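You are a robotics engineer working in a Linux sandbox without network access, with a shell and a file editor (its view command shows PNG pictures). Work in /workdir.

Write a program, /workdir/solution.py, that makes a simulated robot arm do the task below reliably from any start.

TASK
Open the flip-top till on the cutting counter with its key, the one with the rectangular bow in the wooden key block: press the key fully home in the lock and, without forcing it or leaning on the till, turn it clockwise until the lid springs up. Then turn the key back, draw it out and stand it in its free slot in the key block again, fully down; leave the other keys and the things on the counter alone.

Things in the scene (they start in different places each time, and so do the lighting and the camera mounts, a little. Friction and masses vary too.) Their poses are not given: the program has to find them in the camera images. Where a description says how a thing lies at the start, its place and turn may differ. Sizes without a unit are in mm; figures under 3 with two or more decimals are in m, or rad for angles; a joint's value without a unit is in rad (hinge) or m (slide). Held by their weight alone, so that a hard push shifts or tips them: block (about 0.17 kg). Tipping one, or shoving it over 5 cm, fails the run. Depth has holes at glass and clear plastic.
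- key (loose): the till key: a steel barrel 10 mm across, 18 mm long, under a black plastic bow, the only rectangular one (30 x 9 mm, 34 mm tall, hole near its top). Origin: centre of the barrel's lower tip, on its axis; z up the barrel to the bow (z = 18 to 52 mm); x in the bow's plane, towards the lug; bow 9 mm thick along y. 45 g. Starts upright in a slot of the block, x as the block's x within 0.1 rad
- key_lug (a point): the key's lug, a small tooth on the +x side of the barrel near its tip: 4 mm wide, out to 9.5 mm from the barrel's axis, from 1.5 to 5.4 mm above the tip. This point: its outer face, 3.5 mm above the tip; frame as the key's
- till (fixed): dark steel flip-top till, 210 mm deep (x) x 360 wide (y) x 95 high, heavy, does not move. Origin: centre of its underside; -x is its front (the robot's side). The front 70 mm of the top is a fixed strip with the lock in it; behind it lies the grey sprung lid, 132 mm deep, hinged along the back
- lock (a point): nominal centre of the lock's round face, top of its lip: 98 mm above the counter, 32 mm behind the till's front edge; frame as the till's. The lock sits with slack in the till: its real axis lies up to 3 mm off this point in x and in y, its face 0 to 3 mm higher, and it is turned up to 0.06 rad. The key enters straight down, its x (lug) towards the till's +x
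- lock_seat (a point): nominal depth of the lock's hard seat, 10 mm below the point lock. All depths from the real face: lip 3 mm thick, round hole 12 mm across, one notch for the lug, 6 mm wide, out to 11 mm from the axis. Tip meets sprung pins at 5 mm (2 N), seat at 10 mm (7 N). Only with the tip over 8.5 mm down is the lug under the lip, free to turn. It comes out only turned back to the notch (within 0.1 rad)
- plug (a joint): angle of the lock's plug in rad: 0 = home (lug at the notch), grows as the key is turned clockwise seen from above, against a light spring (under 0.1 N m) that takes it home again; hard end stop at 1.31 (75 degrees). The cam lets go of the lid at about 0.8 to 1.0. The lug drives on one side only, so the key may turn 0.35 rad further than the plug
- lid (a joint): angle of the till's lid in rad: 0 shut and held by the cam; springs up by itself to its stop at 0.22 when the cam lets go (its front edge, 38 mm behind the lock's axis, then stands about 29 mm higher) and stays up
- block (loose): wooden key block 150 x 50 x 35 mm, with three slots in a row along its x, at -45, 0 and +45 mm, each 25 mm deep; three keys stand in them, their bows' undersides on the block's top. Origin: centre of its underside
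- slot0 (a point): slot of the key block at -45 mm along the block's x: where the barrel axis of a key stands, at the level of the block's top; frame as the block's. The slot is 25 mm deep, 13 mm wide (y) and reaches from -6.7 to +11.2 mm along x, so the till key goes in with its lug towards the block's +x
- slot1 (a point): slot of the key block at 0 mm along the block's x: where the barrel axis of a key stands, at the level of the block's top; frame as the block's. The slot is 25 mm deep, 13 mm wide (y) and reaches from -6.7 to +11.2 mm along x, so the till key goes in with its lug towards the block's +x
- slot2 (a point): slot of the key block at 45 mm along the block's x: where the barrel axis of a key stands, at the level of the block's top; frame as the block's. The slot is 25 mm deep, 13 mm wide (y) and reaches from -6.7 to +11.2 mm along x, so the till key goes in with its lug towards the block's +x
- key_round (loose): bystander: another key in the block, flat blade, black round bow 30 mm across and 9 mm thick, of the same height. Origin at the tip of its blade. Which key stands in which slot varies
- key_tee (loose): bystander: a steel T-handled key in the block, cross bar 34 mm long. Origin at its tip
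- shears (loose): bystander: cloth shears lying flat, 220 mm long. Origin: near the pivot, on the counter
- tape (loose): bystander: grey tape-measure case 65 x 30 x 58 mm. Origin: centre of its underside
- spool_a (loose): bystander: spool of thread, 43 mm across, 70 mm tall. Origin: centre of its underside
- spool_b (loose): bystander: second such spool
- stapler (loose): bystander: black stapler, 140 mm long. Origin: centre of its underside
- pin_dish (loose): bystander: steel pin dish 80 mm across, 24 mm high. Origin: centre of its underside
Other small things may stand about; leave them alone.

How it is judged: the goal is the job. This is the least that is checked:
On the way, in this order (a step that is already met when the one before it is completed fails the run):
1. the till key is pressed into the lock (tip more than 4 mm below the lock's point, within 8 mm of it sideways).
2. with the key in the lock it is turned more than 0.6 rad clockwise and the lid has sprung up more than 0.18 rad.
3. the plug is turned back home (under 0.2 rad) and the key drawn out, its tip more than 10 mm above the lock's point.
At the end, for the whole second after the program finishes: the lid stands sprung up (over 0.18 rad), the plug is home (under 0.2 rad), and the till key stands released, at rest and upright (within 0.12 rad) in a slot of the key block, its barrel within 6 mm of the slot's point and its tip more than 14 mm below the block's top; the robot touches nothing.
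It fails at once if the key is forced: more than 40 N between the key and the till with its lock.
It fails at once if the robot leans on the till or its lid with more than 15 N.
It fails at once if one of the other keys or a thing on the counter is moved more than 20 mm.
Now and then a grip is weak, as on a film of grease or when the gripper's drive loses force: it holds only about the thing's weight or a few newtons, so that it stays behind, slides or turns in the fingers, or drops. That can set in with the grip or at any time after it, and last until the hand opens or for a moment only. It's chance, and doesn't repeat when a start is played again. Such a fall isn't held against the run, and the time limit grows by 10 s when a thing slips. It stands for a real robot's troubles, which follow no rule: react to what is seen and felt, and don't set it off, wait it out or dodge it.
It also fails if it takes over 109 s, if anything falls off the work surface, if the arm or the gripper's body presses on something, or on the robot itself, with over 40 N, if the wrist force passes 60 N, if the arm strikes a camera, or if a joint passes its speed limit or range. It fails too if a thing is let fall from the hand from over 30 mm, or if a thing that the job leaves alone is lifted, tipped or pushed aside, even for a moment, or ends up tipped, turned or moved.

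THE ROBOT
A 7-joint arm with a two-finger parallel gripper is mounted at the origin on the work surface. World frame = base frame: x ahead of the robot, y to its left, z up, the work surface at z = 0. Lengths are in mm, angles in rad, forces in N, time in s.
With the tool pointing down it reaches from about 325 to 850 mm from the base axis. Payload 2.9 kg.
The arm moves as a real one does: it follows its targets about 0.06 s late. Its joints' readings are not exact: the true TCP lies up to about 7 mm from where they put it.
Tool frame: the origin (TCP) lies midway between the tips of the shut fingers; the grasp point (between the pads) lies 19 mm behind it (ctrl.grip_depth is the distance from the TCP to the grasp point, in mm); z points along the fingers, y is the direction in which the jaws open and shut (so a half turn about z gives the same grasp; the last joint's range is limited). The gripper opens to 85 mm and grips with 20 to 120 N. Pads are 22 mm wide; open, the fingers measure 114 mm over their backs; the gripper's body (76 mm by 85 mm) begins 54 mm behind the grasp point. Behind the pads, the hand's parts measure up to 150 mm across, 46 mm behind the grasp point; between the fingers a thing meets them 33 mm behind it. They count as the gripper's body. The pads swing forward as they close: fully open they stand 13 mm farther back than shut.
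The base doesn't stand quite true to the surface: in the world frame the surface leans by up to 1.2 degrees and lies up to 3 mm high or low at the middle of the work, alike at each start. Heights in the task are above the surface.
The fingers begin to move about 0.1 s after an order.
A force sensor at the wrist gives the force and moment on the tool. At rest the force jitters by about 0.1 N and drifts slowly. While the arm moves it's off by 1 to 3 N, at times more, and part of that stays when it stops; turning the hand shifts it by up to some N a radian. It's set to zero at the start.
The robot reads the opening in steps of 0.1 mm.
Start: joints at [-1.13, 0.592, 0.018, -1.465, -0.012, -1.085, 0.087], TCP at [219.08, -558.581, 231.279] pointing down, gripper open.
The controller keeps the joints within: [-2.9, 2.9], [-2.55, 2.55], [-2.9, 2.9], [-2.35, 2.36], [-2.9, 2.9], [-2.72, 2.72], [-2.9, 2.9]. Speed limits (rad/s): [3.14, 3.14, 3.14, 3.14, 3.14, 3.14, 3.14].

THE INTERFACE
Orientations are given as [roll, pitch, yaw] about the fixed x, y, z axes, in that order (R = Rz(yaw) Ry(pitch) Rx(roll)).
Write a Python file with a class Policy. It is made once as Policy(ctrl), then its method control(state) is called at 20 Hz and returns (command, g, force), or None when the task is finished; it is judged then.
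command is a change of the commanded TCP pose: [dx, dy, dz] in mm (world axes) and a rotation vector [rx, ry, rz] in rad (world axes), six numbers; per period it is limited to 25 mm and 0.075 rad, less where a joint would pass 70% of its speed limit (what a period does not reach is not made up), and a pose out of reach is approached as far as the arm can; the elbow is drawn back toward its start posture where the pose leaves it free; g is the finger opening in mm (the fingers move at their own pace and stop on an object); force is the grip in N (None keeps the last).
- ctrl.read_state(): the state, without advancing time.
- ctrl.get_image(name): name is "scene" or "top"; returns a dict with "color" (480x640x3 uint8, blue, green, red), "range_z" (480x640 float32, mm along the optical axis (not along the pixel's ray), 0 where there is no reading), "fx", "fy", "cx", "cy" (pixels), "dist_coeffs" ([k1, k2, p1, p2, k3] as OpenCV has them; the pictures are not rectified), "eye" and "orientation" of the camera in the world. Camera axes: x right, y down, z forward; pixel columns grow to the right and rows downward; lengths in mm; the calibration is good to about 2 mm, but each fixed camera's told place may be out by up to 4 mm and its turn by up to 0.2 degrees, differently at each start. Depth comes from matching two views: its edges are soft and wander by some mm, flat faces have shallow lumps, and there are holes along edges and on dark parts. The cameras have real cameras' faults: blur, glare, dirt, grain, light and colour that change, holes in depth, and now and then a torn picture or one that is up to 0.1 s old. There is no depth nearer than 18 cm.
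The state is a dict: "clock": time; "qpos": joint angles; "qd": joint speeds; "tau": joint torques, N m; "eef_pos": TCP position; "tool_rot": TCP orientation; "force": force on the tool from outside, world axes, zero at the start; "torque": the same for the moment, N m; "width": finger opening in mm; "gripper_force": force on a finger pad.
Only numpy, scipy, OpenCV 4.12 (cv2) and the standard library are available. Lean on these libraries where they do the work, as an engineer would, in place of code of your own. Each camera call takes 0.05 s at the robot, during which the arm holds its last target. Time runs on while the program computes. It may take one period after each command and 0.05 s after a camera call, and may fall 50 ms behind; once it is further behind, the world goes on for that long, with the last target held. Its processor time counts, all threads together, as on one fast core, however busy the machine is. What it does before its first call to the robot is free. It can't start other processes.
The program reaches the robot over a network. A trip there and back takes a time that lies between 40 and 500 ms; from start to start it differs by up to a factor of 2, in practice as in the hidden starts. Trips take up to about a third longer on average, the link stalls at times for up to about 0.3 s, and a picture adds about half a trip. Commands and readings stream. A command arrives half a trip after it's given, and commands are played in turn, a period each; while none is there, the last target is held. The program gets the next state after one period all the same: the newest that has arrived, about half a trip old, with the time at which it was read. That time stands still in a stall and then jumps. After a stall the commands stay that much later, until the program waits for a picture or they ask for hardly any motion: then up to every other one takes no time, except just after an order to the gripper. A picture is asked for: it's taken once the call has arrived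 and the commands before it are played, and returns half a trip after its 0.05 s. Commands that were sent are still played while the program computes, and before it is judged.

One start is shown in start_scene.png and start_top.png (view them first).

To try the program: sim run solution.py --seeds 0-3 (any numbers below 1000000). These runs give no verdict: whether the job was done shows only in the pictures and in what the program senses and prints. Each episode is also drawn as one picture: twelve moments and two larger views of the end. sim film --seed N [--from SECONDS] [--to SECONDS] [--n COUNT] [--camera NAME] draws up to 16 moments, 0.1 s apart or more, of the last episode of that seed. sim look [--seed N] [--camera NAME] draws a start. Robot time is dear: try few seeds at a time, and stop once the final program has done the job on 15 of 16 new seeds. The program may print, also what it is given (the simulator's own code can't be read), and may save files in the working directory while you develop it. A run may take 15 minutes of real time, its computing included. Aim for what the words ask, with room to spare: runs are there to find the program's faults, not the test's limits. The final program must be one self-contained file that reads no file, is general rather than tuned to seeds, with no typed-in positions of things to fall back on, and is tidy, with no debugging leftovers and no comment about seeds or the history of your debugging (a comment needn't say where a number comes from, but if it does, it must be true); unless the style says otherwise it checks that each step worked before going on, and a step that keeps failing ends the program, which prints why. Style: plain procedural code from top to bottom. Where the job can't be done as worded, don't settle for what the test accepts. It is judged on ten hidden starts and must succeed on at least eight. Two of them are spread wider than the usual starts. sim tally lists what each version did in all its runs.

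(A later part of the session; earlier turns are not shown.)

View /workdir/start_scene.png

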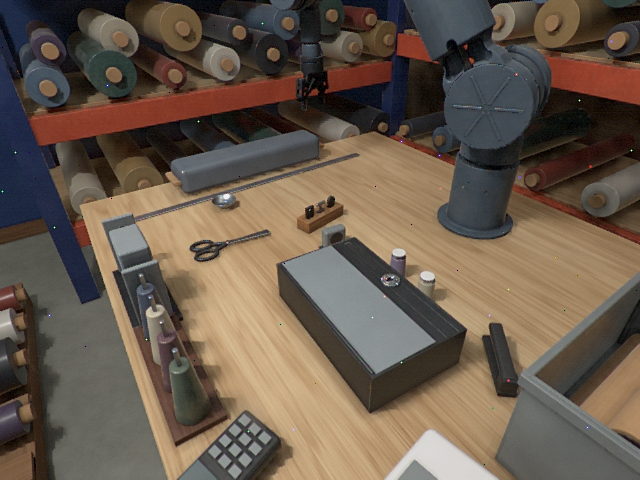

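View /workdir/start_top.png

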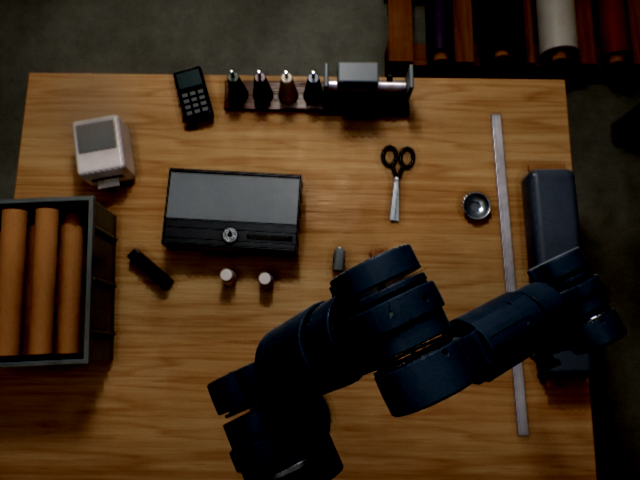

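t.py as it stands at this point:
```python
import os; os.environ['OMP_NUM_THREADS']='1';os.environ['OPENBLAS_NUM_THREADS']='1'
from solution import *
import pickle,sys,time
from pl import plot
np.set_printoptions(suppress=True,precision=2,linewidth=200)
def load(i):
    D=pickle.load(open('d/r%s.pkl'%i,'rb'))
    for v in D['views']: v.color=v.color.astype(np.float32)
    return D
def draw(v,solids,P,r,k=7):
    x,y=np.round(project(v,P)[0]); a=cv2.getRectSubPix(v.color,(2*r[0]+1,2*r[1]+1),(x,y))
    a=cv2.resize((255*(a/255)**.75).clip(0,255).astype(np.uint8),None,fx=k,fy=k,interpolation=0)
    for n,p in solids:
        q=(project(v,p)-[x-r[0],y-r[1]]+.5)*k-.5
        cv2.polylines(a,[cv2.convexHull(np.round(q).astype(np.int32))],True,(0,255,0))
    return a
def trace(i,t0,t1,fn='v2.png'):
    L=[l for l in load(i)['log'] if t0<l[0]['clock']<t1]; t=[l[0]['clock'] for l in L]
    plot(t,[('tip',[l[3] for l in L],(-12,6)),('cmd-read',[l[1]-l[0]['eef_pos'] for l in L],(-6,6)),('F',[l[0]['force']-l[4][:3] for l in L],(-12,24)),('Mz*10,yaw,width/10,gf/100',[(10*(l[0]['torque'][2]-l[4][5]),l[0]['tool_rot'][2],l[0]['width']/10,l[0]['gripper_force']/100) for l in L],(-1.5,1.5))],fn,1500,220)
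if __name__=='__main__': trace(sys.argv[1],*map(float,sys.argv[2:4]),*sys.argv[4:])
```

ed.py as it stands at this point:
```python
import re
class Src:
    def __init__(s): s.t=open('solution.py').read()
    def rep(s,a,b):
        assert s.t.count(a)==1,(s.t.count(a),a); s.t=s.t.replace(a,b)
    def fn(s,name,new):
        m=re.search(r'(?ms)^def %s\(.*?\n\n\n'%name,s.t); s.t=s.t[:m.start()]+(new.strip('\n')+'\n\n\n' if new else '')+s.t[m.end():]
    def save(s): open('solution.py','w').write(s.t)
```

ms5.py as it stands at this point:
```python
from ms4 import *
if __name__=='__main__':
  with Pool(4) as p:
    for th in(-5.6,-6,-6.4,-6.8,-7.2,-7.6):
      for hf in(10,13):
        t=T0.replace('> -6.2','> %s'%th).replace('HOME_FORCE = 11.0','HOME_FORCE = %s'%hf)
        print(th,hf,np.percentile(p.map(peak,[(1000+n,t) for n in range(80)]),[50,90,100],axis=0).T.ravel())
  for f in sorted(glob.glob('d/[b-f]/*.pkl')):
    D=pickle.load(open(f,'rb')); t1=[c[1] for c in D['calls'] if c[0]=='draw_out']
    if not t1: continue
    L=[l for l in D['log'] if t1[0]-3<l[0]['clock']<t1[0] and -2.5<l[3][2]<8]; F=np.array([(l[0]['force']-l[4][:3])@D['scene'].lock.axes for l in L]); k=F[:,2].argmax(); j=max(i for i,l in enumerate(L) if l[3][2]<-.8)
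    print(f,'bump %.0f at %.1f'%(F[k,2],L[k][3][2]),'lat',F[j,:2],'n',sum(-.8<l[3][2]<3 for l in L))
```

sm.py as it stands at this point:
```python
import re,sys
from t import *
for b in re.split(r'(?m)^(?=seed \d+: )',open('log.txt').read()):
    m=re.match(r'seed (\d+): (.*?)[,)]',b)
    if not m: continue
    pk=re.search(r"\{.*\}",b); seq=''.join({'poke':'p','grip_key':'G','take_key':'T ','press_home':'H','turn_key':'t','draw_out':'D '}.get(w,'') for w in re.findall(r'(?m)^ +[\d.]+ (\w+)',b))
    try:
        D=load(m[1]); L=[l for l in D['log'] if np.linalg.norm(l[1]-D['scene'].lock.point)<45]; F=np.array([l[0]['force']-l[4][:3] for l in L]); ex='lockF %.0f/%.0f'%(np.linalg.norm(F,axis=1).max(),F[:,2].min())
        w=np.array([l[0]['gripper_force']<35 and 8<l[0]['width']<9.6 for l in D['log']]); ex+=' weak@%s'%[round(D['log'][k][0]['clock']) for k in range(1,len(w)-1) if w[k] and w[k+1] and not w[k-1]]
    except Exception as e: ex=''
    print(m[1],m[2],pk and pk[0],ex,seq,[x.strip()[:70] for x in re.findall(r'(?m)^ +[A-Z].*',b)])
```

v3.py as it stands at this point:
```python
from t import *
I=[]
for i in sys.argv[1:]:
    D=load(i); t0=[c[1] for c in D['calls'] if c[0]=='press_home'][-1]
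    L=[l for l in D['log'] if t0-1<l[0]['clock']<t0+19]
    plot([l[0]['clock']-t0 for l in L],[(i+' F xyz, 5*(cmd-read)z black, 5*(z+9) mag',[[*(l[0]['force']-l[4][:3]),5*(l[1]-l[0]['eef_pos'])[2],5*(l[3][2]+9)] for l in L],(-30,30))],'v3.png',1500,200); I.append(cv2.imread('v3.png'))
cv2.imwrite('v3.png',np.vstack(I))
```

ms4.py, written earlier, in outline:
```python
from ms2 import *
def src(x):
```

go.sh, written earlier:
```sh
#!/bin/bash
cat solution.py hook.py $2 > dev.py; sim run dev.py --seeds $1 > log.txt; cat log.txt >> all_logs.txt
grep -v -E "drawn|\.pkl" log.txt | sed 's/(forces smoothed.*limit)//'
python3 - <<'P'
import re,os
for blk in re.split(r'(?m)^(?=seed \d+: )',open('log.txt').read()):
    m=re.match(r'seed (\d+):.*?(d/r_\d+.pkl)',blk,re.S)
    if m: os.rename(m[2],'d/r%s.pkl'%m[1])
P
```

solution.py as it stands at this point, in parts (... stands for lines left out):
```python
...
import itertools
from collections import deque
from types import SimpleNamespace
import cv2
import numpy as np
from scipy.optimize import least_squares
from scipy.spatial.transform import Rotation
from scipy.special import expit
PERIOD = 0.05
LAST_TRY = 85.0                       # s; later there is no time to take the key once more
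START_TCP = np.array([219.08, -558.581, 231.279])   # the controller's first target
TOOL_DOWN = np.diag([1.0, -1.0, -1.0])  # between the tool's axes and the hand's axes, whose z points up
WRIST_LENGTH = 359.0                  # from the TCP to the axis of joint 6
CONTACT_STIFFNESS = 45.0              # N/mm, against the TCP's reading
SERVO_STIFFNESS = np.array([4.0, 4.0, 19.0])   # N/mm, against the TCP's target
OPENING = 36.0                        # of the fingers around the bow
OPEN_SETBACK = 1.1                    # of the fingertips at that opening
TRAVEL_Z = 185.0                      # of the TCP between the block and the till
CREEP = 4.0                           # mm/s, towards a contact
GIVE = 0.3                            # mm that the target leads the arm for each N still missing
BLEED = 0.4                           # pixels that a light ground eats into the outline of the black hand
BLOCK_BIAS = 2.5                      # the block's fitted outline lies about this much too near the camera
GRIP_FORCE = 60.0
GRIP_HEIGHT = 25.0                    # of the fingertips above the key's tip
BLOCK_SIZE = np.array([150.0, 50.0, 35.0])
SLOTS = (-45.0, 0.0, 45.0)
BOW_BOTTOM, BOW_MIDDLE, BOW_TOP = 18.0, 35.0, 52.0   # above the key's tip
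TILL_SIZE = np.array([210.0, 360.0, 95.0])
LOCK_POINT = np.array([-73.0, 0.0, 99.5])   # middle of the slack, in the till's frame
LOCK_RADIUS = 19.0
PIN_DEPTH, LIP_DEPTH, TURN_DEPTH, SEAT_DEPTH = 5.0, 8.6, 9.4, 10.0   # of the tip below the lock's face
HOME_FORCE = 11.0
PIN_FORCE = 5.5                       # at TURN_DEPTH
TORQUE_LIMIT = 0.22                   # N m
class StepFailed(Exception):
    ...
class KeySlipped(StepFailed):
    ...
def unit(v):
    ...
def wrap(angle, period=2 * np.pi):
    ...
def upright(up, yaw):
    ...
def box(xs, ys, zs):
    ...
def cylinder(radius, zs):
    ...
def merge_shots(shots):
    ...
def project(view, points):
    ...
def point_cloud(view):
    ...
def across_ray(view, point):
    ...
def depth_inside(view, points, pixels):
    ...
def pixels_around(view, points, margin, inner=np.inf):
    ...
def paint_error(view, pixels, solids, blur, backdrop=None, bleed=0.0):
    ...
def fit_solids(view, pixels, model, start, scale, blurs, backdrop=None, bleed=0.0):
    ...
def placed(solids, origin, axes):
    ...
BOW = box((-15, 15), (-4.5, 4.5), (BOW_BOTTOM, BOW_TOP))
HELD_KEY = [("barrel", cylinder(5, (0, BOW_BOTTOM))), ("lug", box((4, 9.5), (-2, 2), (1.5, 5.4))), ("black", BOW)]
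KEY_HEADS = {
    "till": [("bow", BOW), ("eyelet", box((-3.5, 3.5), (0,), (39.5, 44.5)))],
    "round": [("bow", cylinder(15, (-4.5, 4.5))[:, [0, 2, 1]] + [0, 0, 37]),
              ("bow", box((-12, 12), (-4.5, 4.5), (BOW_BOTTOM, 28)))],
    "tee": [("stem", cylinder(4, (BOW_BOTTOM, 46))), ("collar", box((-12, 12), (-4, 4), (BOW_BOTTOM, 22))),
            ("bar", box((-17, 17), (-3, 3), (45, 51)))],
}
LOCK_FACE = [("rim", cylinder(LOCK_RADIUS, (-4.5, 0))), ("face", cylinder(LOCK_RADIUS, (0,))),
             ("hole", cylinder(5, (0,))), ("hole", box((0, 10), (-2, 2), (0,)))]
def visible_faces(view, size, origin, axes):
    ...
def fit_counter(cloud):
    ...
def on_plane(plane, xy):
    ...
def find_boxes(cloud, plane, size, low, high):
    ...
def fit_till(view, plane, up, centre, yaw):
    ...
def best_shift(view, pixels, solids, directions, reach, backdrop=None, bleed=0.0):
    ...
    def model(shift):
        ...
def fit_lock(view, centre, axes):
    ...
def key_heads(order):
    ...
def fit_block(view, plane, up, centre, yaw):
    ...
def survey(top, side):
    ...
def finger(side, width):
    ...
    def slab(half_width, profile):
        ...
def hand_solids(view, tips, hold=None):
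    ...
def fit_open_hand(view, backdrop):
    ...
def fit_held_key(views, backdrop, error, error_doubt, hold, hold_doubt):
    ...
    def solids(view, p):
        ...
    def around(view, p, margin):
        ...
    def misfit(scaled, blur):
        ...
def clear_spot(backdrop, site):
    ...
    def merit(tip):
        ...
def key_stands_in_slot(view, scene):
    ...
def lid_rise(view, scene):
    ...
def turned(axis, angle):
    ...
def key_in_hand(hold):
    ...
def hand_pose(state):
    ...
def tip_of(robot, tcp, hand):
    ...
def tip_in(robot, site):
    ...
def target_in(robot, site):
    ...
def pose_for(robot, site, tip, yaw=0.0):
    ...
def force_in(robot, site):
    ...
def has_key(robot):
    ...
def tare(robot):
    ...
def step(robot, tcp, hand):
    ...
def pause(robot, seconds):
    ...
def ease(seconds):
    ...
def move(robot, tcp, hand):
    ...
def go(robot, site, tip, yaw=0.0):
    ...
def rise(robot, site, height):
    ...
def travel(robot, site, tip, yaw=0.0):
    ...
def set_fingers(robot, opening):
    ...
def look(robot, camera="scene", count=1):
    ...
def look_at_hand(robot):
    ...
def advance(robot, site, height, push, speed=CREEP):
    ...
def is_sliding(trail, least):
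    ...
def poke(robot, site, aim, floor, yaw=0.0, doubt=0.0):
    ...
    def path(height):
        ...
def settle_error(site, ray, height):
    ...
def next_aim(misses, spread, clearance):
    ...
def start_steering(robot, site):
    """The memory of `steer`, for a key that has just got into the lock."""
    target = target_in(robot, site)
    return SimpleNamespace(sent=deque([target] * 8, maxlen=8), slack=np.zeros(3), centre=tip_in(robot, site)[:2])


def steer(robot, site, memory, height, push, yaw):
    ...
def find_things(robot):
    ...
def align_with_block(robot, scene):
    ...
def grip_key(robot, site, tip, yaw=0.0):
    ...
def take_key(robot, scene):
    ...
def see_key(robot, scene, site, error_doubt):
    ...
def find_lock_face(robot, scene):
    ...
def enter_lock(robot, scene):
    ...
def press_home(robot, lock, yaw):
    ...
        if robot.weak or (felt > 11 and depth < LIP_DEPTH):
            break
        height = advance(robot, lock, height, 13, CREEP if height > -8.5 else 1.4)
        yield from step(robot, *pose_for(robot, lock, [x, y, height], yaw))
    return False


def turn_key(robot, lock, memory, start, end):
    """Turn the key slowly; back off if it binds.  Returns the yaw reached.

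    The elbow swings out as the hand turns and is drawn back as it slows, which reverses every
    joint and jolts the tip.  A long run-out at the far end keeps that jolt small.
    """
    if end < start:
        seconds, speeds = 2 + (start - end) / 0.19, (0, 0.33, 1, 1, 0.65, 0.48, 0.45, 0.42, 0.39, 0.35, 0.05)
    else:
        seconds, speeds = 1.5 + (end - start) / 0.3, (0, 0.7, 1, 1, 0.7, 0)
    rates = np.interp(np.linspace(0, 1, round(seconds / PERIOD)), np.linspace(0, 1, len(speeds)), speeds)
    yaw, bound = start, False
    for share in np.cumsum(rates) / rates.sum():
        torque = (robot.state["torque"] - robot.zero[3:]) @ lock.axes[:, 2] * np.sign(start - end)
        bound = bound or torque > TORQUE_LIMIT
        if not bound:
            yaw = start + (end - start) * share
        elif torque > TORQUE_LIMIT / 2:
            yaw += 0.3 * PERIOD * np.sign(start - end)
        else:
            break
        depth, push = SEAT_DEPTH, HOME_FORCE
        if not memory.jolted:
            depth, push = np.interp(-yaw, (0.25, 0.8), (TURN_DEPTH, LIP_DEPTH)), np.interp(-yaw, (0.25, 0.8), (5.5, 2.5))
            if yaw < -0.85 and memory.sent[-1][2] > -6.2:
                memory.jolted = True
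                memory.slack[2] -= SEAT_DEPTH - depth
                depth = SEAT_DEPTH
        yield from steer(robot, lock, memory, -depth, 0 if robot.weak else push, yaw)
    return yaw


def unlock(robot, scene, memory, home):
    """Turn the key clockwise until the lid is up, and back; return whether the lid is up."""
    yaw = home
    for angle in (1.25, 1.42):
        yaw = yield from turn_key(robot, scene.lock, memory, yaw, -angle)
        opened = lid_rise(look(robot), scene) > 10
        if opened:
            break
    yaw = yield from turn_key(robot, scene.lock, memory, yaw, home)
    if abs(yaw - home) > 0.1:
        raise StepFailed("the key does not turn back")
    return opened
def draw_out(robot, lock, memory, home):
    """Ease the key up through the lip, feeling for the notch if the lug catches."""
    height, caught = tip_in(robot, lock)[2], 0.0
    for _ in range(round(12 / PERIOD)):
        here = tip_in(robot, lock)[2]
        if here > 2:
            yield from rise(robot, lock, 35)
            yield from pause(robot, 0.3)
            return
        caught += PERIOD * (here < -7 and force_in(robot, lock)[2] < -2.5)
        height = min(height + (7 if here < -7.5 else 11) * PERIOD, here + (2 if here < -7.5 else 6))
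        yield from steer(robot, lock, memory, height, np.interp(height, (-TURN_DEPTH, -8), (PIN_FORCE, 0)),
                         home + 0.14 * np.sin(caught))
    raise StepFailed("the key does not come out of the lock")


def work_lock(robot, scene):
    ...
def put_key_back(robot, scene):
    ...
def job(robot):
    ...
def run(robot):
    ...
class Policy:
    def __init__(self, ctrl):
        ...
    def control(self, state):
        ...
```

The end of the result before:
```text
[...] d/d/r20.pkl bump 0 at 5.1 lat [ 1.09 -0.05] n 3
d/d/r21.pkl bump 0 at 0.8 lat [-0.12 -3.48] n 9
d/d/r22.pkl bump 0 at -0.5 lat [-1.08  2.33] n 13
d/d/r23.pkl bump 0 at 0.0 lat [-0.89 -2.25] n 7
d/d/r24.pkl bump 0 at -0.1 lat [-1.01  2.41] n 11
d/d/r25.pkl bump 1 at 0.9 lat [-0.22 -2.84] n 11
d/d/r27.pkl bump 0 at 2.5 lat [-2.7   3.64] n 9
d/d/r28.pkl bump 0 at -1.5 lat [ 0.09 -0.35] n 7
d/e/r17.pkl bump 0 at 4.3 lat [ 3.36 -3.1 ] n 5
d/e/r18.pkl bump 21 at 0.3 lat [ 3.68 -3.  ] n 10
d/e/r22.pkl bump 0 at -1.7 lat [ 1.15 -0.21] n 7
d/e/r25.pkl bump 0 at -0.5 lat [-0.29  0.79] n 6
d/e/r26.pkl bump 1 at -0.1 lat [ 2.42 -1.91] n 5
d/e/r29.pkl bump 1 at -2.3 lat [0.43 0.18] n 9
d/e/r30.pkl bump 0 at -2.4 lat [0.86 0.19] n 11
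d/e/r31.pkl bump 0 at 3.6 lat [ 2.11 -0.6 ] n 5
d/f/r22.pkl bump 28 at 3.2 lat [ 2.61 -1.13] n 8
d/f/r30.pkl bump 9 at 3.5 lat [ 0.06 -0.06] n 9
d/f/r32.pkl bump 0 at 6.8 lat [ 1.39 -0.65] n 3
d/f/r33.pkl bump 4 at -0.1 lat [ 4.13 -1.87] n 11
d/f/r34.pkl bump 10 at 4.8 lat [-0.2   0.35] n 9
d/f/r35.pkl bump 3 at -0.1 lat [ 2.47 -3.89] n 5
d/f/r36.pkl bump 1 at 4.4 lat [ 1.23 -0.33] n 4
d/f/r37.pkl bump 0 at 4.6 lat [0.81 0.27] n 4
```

```bash
cd /workdir; grep -E "^seed .*ran|poke.*-1[0-9]\.[0-9 ]*\]" log.txt | cut -c1-50; python3 - <<'E'
from t import *
for i,a,b in((22,45.9,46.9),):
  for l in load(i)['log']:
    s=l[0]
    if a<s['clock']<b: print('%.2f'%s['clock'],l[1],l[3],s['force']-l[4][:3],s['torque']-l[4][3:],s['width'],round(s['gripper_force'],1))
from ed import *
s=Src(); s.rep("slack=np.zeros(3), centre=tip_in(robot, site)[:2])","slack=np.zeros(3), centre=tip_in(robot, site)[:2],\n                           jolted=False)"); s.save()
E
sed -i '/for f in sorted/,$d' ms5.py; python3 ms5.py
```

```text
seed 22: ran (61.53 s, 1.48 s of it while the prog
    58.0 poke [  0.05  -0.14 -17.07] 
seed 30: ran (63.78 s, 1.57 s of it while the prog
    60.2 poke [  0.1   -0.11 -16.97] 
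seed 32: ran (69.13 s, 1.48 s of it while the prog
    65.6 poke [  0.44  -0.26 -19.16] 
seed 33: ran (64.25 s, 1.36 s of it while the prog
    60.6 poke [  0.11  -0.14 -17.88] 
seed 34: ran (64.72 s, 1.46 s of it while the prog
    61.3 poke [ -0.54  -0.3  -19.17] 
seed 35: ran (62.33 s, 1.43 s of it while the prog
    58.8 poke [ -0.32  -0.16 -17.38] 
seed 36: ran (64.92 s, 1.34 s of it while the prog
    61.4 poke [ -0.27   0.24 -18.  ] 
seed 37: ran (66.83 s, 1.44 s of it while the prog
    63.0 poke [  0.02  -0.03 -19.12] 
45.93 [508.45 -20.62 131.74] [-1.05  0.06 -2.09] [ 4.1  -0.78 -0.92] [-0.22 -0.74 -0.01] 7.866 62.4
46.00 [508.59 -20.65 132.47] [-1.15  0.08 -1.96] [ 5.89 -0.99 -0.94] [-0.35 -1.25 -0.02] 7.866 62.5
46.05 [508.71 -20.67 133.27] [-1.21  0.18 -1.35] [ 4.56 -0.98  1.1 ] [-0.36 -1.34 -0.03] 7.866 62.7
46.10 [508.8  -20.7  133.98] [-1.38  0.15 -0.81] [ 2.71 -0.96  2.24] [-0.25 -1.33 -0.03] 7.866 62.7
46.15 [508.85 -20.71 134.58] [-1.33  0.08 -0.19] [ 1.35 -0.75  2.15] [-0.09 -0.82 -0.01] 7.866 62.5
46.20 [508.94 -20.74 135.19] [-2.36 -0.02  0.33] [-1.05 -2.41  2.61] [-0.28  0.13  0.02] 7.866 62.6
46.24 [509.07 -20.69 135.74] [-2.63 -0.17  0.54] [ 0.64  1.31 19.13] [ 0.05 -0.2  -0.01] 7.866 65.5
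46.30 [509.2  -20.63 136.39] [-2.54 -0.31  0.9 ] [ 1.04  1.28 21.22] [ 0.1  -0.02 -0.  ] 7.866 66.2
46.35 [509.31 -20.66 136.86] [-2.63 -0.19  1.15] [-0.23 -2.6   5.75] [-0.26  0.19  0.01] 7.866 63.2
46.40 [509.41 -20.69 137.56] [-1.95 -0.5   1.96] [ 1.31 -4.03  3.86] [-0.42 -0.02  0.01] 7.866 62.4
46.45 [509.41 -20.7  137.84] [-1.95 -0.38  2.28] [ 0.77 -1.65  2.12] [-0.14 -0.08 -0.  ] 7.866 62.4
46.51 [509.42 -20.73 139.45] [-1.34 -0.62  3.2 ] [ 2.5   2.14 28.45] [ 0.34 -0.56 -0.02] 7.866 66.9
46.55 [509.44 -20.8  142.77] [-2.35 -0.34  2.97] [ 2.65  1.03 25.54] [-0.05  0.37 -0.  ] 7.866 66.8
46.61 [509.47 -20.89 147.4 ] [-1.91 -0.46  3.71] [ 3.27 -1.07  1.49] [-0.11 -0.27  0.01] 7.866 62.4
46.64 [509.5  -21.   152.53] [-2.67 -0.36  3.6 ] [ 0.65 -2.59  1.38] [-0.25 -0.02  0.01] 7.866 62.4
46.70 [509.52 -21.09 157.17] [-2.69 -0.33  3.97] [ 1.97 -2.82  0.82] [-0.21 -0.09 -0.  ] 7.866 62.4
46.75 [509.54 -21.16 160.49] [-2.68 -0.28  4.39] [ 2.51 -1.38  1.6 ] [-0.11 -0.21  0.  ] 7.866 62.5
46.80 [509.55 -21.19 162.1 ] [-2.85 -0.15  4.66] [ 1.9  -1.37  1.57] [-0.12 -0.17 -0.01] 7.866 62.5
46.83 [509.55 -21.2  162.38] [-2.93 -0.03  4.91] [ 1.95 -1.54  0.09] [-0.07 -0.12 -0.01] 7.866 62.3
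46.89 [509.55 -21.2  162.38] [-3.28  0.33  5.45] [ 1.44 -1.33  0.18] [-0.09 -0.08 -0.  ] 7.866 62.4
-5.6 10 [21.57 24.66 27.69 23.94 34.89 77.56 11.48 13.9  16.42]
-5.6 13 [21.57 24.66 27.69 23.94 37.58 80.12 11.48 14.6  16.42]
-6 10 [21.57 24.66 27.69 23.84 38.36 58.12 11.68 14.06 16.42]
-6 13 [21.57 24.66 27.69 23.84 38.46 61.14 11.71 14.92 17.3 ]
-6.4 10 [21.57 24.66 27.69 23.67 36.92 58.12 11.88 14.39 16.42]
-6.4 13 [21.57 24.66 27.69 23.84 37.34 61.14 12.16 15.11 18.08]
-6.8 10 [21.57 24.66 27.69 23.84 36.92 58.12 12.17 14.76 16.42]
-6.8 13 [21.57 24.66 27.69 23.84 37.34 61.14 13.86 16.32 18.44]
-7.2 10 [21.57 24.66 27.69 23.67 35.68 58.12 12.29 15.23 17.24]
-7.2 13 [21.57 24.66 27.69 23.84 38.62 61.14 14.28 16.68 19.37]
-7.6 10 [21.57 24.66 27.69 23.34 39.35 58.12 12.59 14.48 16.62]
-7.6 13 [21.57 24.66 27.69 23.34 42.93 61.14 14.6  16.64 18.55]
```

```bash
cd /workdir; python3 - <<'E'
from ed import *
s=Src()
s.rep('(0, 0.33, 1, 1, 0.65, 0.48, 0.45, 0.42, 0.39, 0.35, 0.05)','(0, 0.33, 1, 1, 0.55, 0.38, 0.38, 0.36, 0.34, 0.31, 0.05)')
s.rep("        if here > 2:\n","        if here > -1.5:\n")
s.rep("> -6.2","> -6.4")
s.save()
E
./go.sh 22,30,34,36,38,39 >/dev/null; python3 sm.py;  python3 v3.py 22 30 34 36 38 39
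```

View /workdir/v3.png

```text
22 ran (62.1 s {'wrist_N': 19.53, 'joint_speed': 0.32} lockF 17/-6 weak@[] pGT ppHttD p ['The lid is up and the key stands in its slot.']
30 ran (63.18 s {'wrist_N': 40.82, 'joint_speed': 0.25} lockF 41/-11 weak@[] pGT ppHttD p ['The lid is up and the key stands in its slot.']
34 ran (64.32 s {'wrist_N': 16.7, 'joint_speed': 0.34} lockF 18/-7 weak@[] pGT pppHttD p ['The lid is up and the key stands in its slot.']
36 ran (62.33 s {'wrist_N': 19.66, 'joint_speed': 0.33} lockF 20/-11 weak@[] pGT ppHttD p ['The lid is up and the key stands in its slot.']
38 ran (62.85 s {'wrist_N': 30.75, 'joint_speed': 0.3} lockF 32/-16 weak@[] pGT ppHttD p ['The lid is up and the key stands in its slot.']
39 ran (63.14 s {'wrist_N': 52.12, 'joint_speed': 0.28} lockF 54/-11 weak@[] pGT ppHttD p ['The lid is up and the key stands in its slot.']
```

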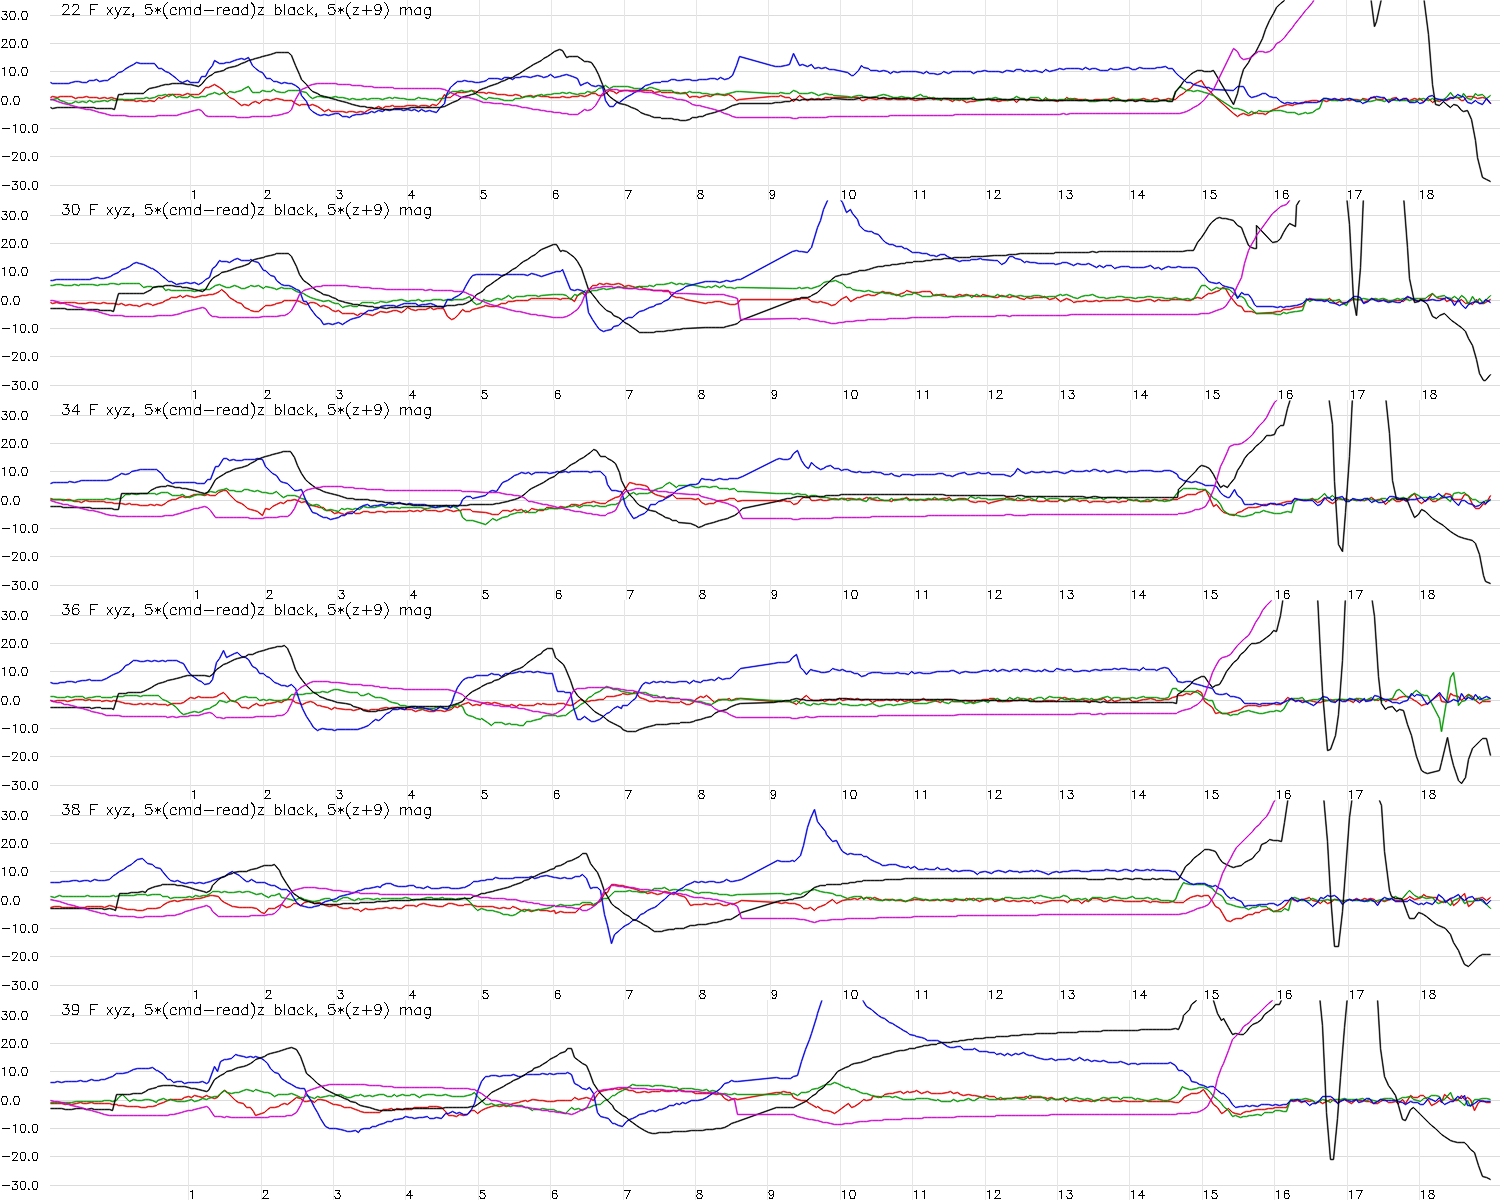

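```bash
cd /workdir; python3 - <<'E'
from ed import *
s=Src()
s.rep(",\n                           jolted=False)",")")
s.fn('turn_key','''
def turn_key(robot, lock, memory, start, end):
    """Turn the key slowly; back off if it binds.  Returns the yaw reached.

    The elbow swings out as the hand turns and is drawn back as it slows.  That reverses every joint,
    and the tip sinks until the shoulder comes free.  So the turn has a long run-out, and the lug
    rides just under the lip, which leaves the tip room to sink.
    """
    if end < start:
        seconds, speeds = 2 + (start - end) / 0.19, (0, 0.33, 1, 1, 0.55, 0.38, 0.38, 0.36, 0.34, 0.31, 0.05)
    else:
        seconds, speeds = 2 + (end - start) / 0.28, (0, 0.2, 0.7, 1, 1, 0.7, 0)
    rates = np.interp(np.linspace(0, 1, round(seconds / PERIOD)), np.linspace(0, 1, len(speeds)), speeds)
    yaw, bound, sunk = start, False, False
    for share in np.cumsum(rates) / rates.sum():
        torque = (robot.state["torque"] - robot.zero[3:]) @ lock.axes[:, 2] * np.sign(start - end)
        bound = bound or torque > TORQUE_LIMIT
        if not bound:
            yaw = start + (end - start) * share
        elif torque > TORQUE_LIMIT / 2:
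            yaw += 0.3 * PERIOD * np.sign(start - end)
        else:
            break
        depth = np.interp(-yaw, (0.25, 0.8), (TURN_DEPTH, LIP_DEPTH))
        push = np.interp(-yaw, (0.25, 0.8), (PIN_FORCE, PIN_FORCE / 2))
        # A tip that has sunk far is left on the seat until it rises: a higher target would tug it against the lip.
        if not sunk and yaw < -0.85 and memory.sent[-1][2] > 2.2 - LIP_DEPTH:
            sunk = True
            memory.slack[2] -= SEAT_DEPTH - depth
        elif tip_in(robot, lock)[2] > -9 and force_in(robot, lock)[2] < 1:
            sunk = False
            memory.slack[2] = 0
        if sunk:
            depth, push = SEAT_DEPTH, HOME_FORCE
        yield from steer(robot, lock, memory, -depth, push, yaw)
    if sunk:
        memory.slack[2] += SEAT_DEPTH - LIP_DEPTH
    return yaw
''')
s.save()
E
python3 -c "
from ms4 import *
with Pool(4) as p: print(np.percentile(p.map(peak,[(1000+n,T0) for n in range(200)]),[50,90,99,100],axis=0).T)"; ./go.sh 30,38-43 >/dev/null; python3 sm.py;  python3 v3.py 30 38 39 40 41 42 43
```

View /workdir/v3.png

```text
[[21.76 25.56 28.2  32.7 ]
 [22.68 33.31 51.69 53.35]
 [12.12 14.82 16.53 17.21]]
30 ran (64.32 s {'wrist_N': 16.37, 'joint_speed': 0.25} lockF 16/-8 weak@[] pGT ppHttD p ['The lid is up and the key stands in its slot.']
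38 ran (63.61 s {'wrist_N': 25.63, 'joint_speed': 0.3} lockF 18/-15 weak@[] pGT ppHttD p ['The lid is up and the key stands in its slot.']
39 ran (64.06 s {'wrist_N': 16.35, 'joint_speed': 0.28} lockF 17/-9 weak@[] pGT ppHttD p ['The lid is up and the key stands in its slot.']
40 ran (65.77 s {'wrist_N': 16.08, 'joint_speed': 0.31} lockF 16/-12 weak@[] pGT pppHttD p ['The lid is up and the key stands in its slot.']
41 ran (68.55 s {'wrist_N': 19.47, 'joint_speed': 0.34} lockF 20/-19 weak@[] pGT ppppHttD p ['The lid is up and the key stands in its slot.']
42 ran (62.15 s {'wrist_N': 17.11, 'joint_speed': 0.36} lockF 17/-11 weak@[] pGT ppHttD p ['The lid is up and the key stands in its slot.']
43 ran (62.36 s {'wrist_N': 16.95, 'joint_speed': 0.26} lockF 17/-7 weak@[] pGT ppHttD p ['The lid is up and the key stands in its slot.']
```

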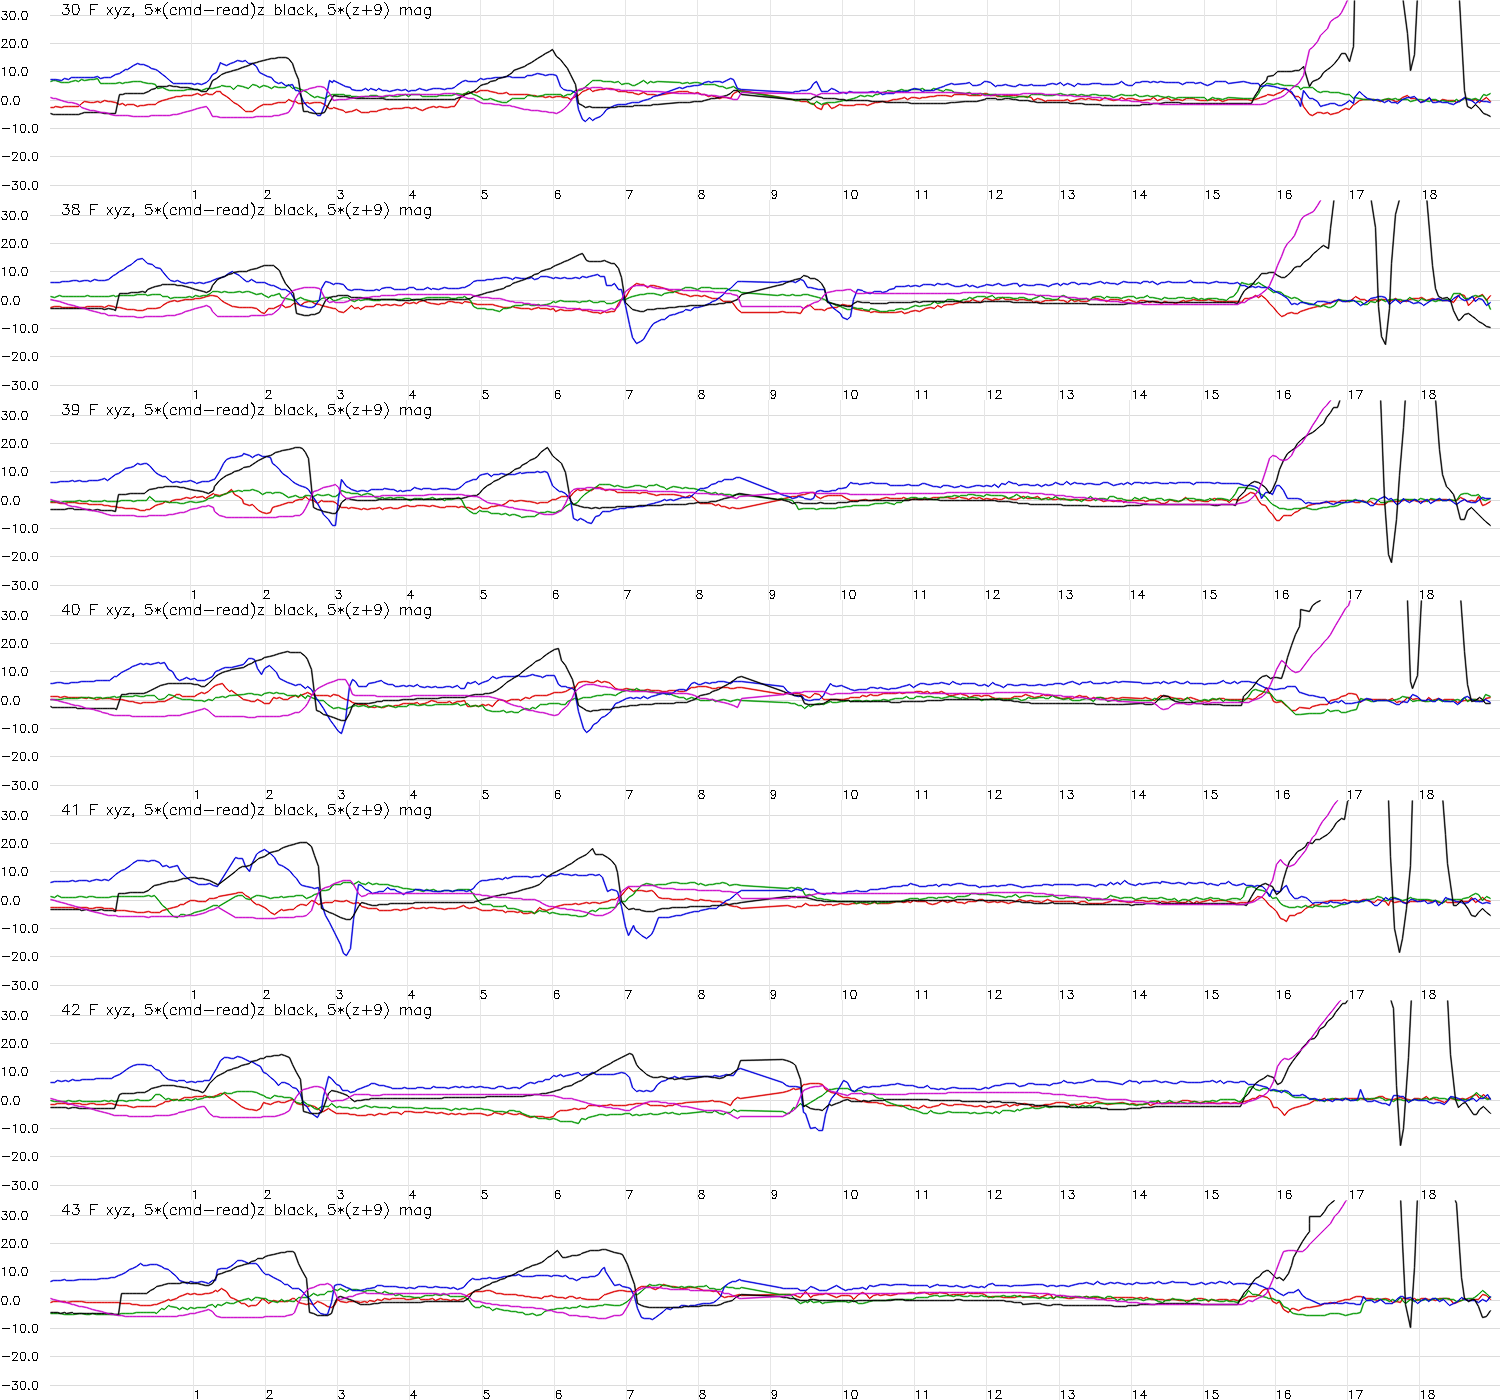

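```bash
cd /workdir; cat > ms5.py <<'E'
from ms4 import *
if __name__=='__main__':
  trial('x',N=120,show=True)
  with Pool(4) as p:
    for nm,t in [('mild',T0.replace('SEAT_DEPTH - depth','9.7 - depth').replace('SEAT_DEPTH, HOME_FORCE','9.7, 9').replace('SEAT_DEPTH - LIP_DEPTH','9.7-LIP_DEPTH')),
       ('end',T0.replace('0.31, 0.05)','0.31, 0.25)')),('late',T0.replace('yaw < -0.85','yaw < -0.97'))]:
        print(nm,np.percentile(np.array(p.map(peak,[(1000+n,t) for n in range(200)]))[:,1],[50,90,97,100]))
E
python3 ms5.py
```

View /workdir/v3.png

```text
x peak med/90/max [24.57 30.88 57.9 ] push 58.0 pull [-21.33 -32.24]
mild [22.36 29.25 34.41 39.51]
end [22.84 33.62 42.86 51.6 ]
late [22.22 29.23 33.28 49.68]
```

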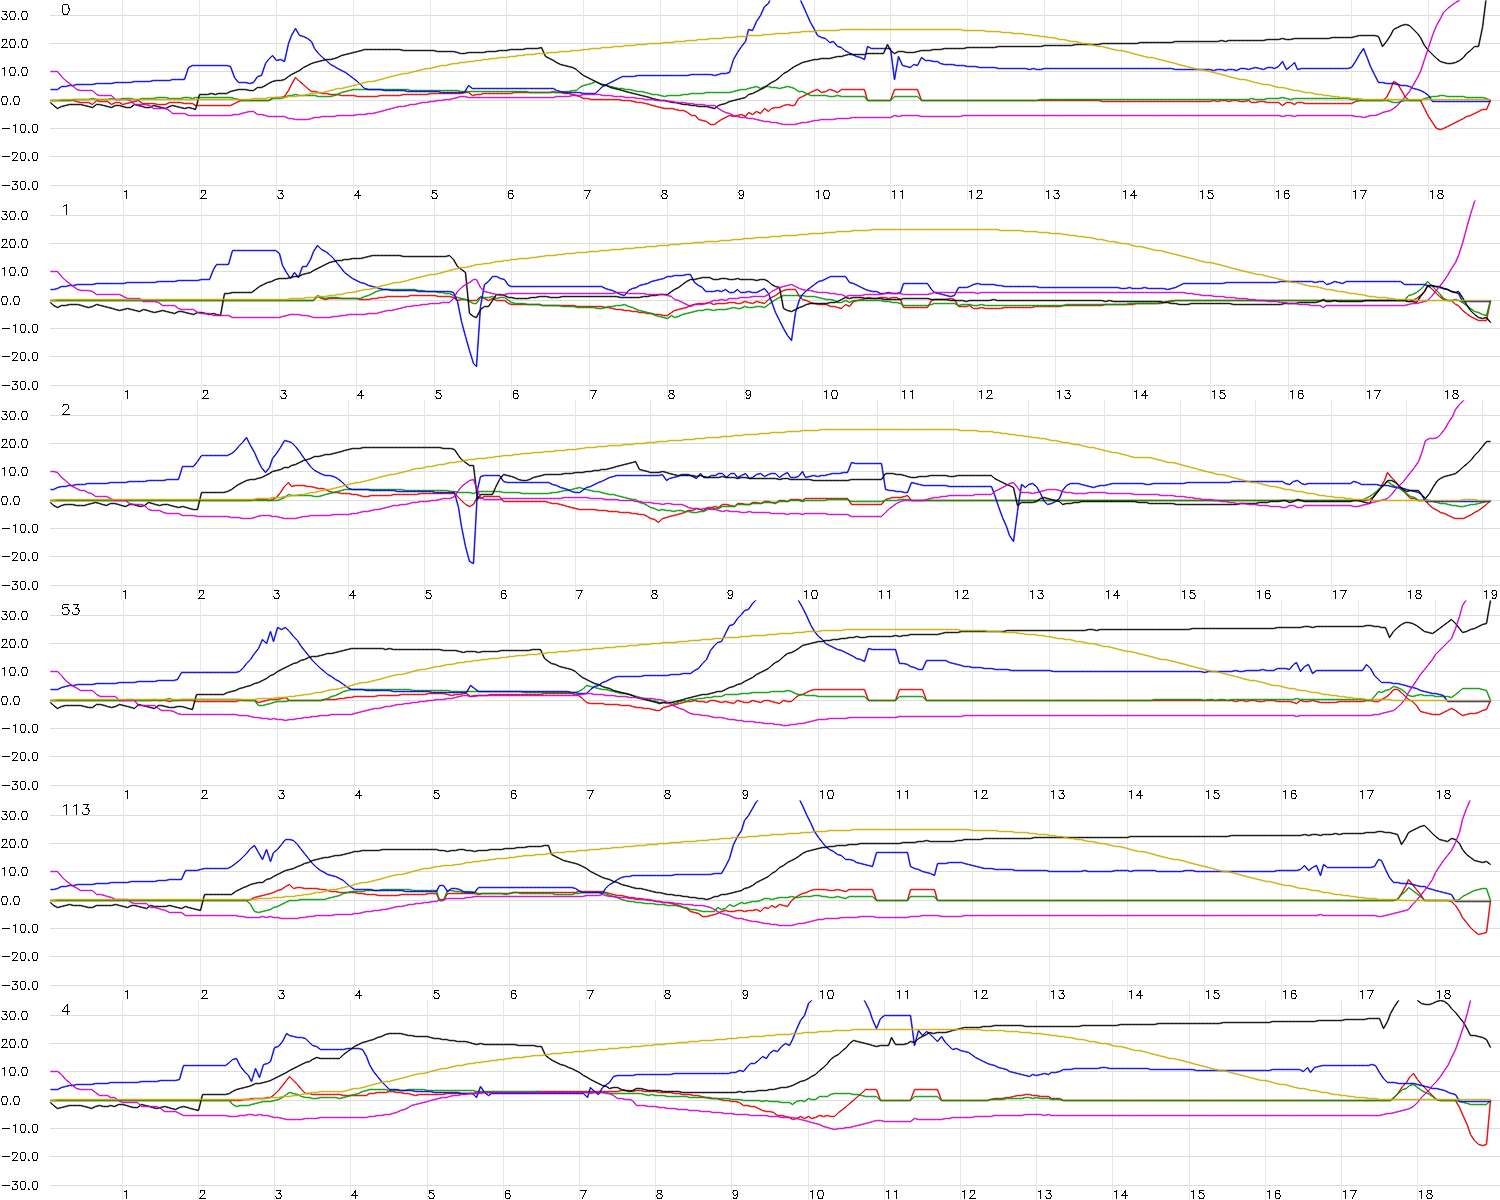

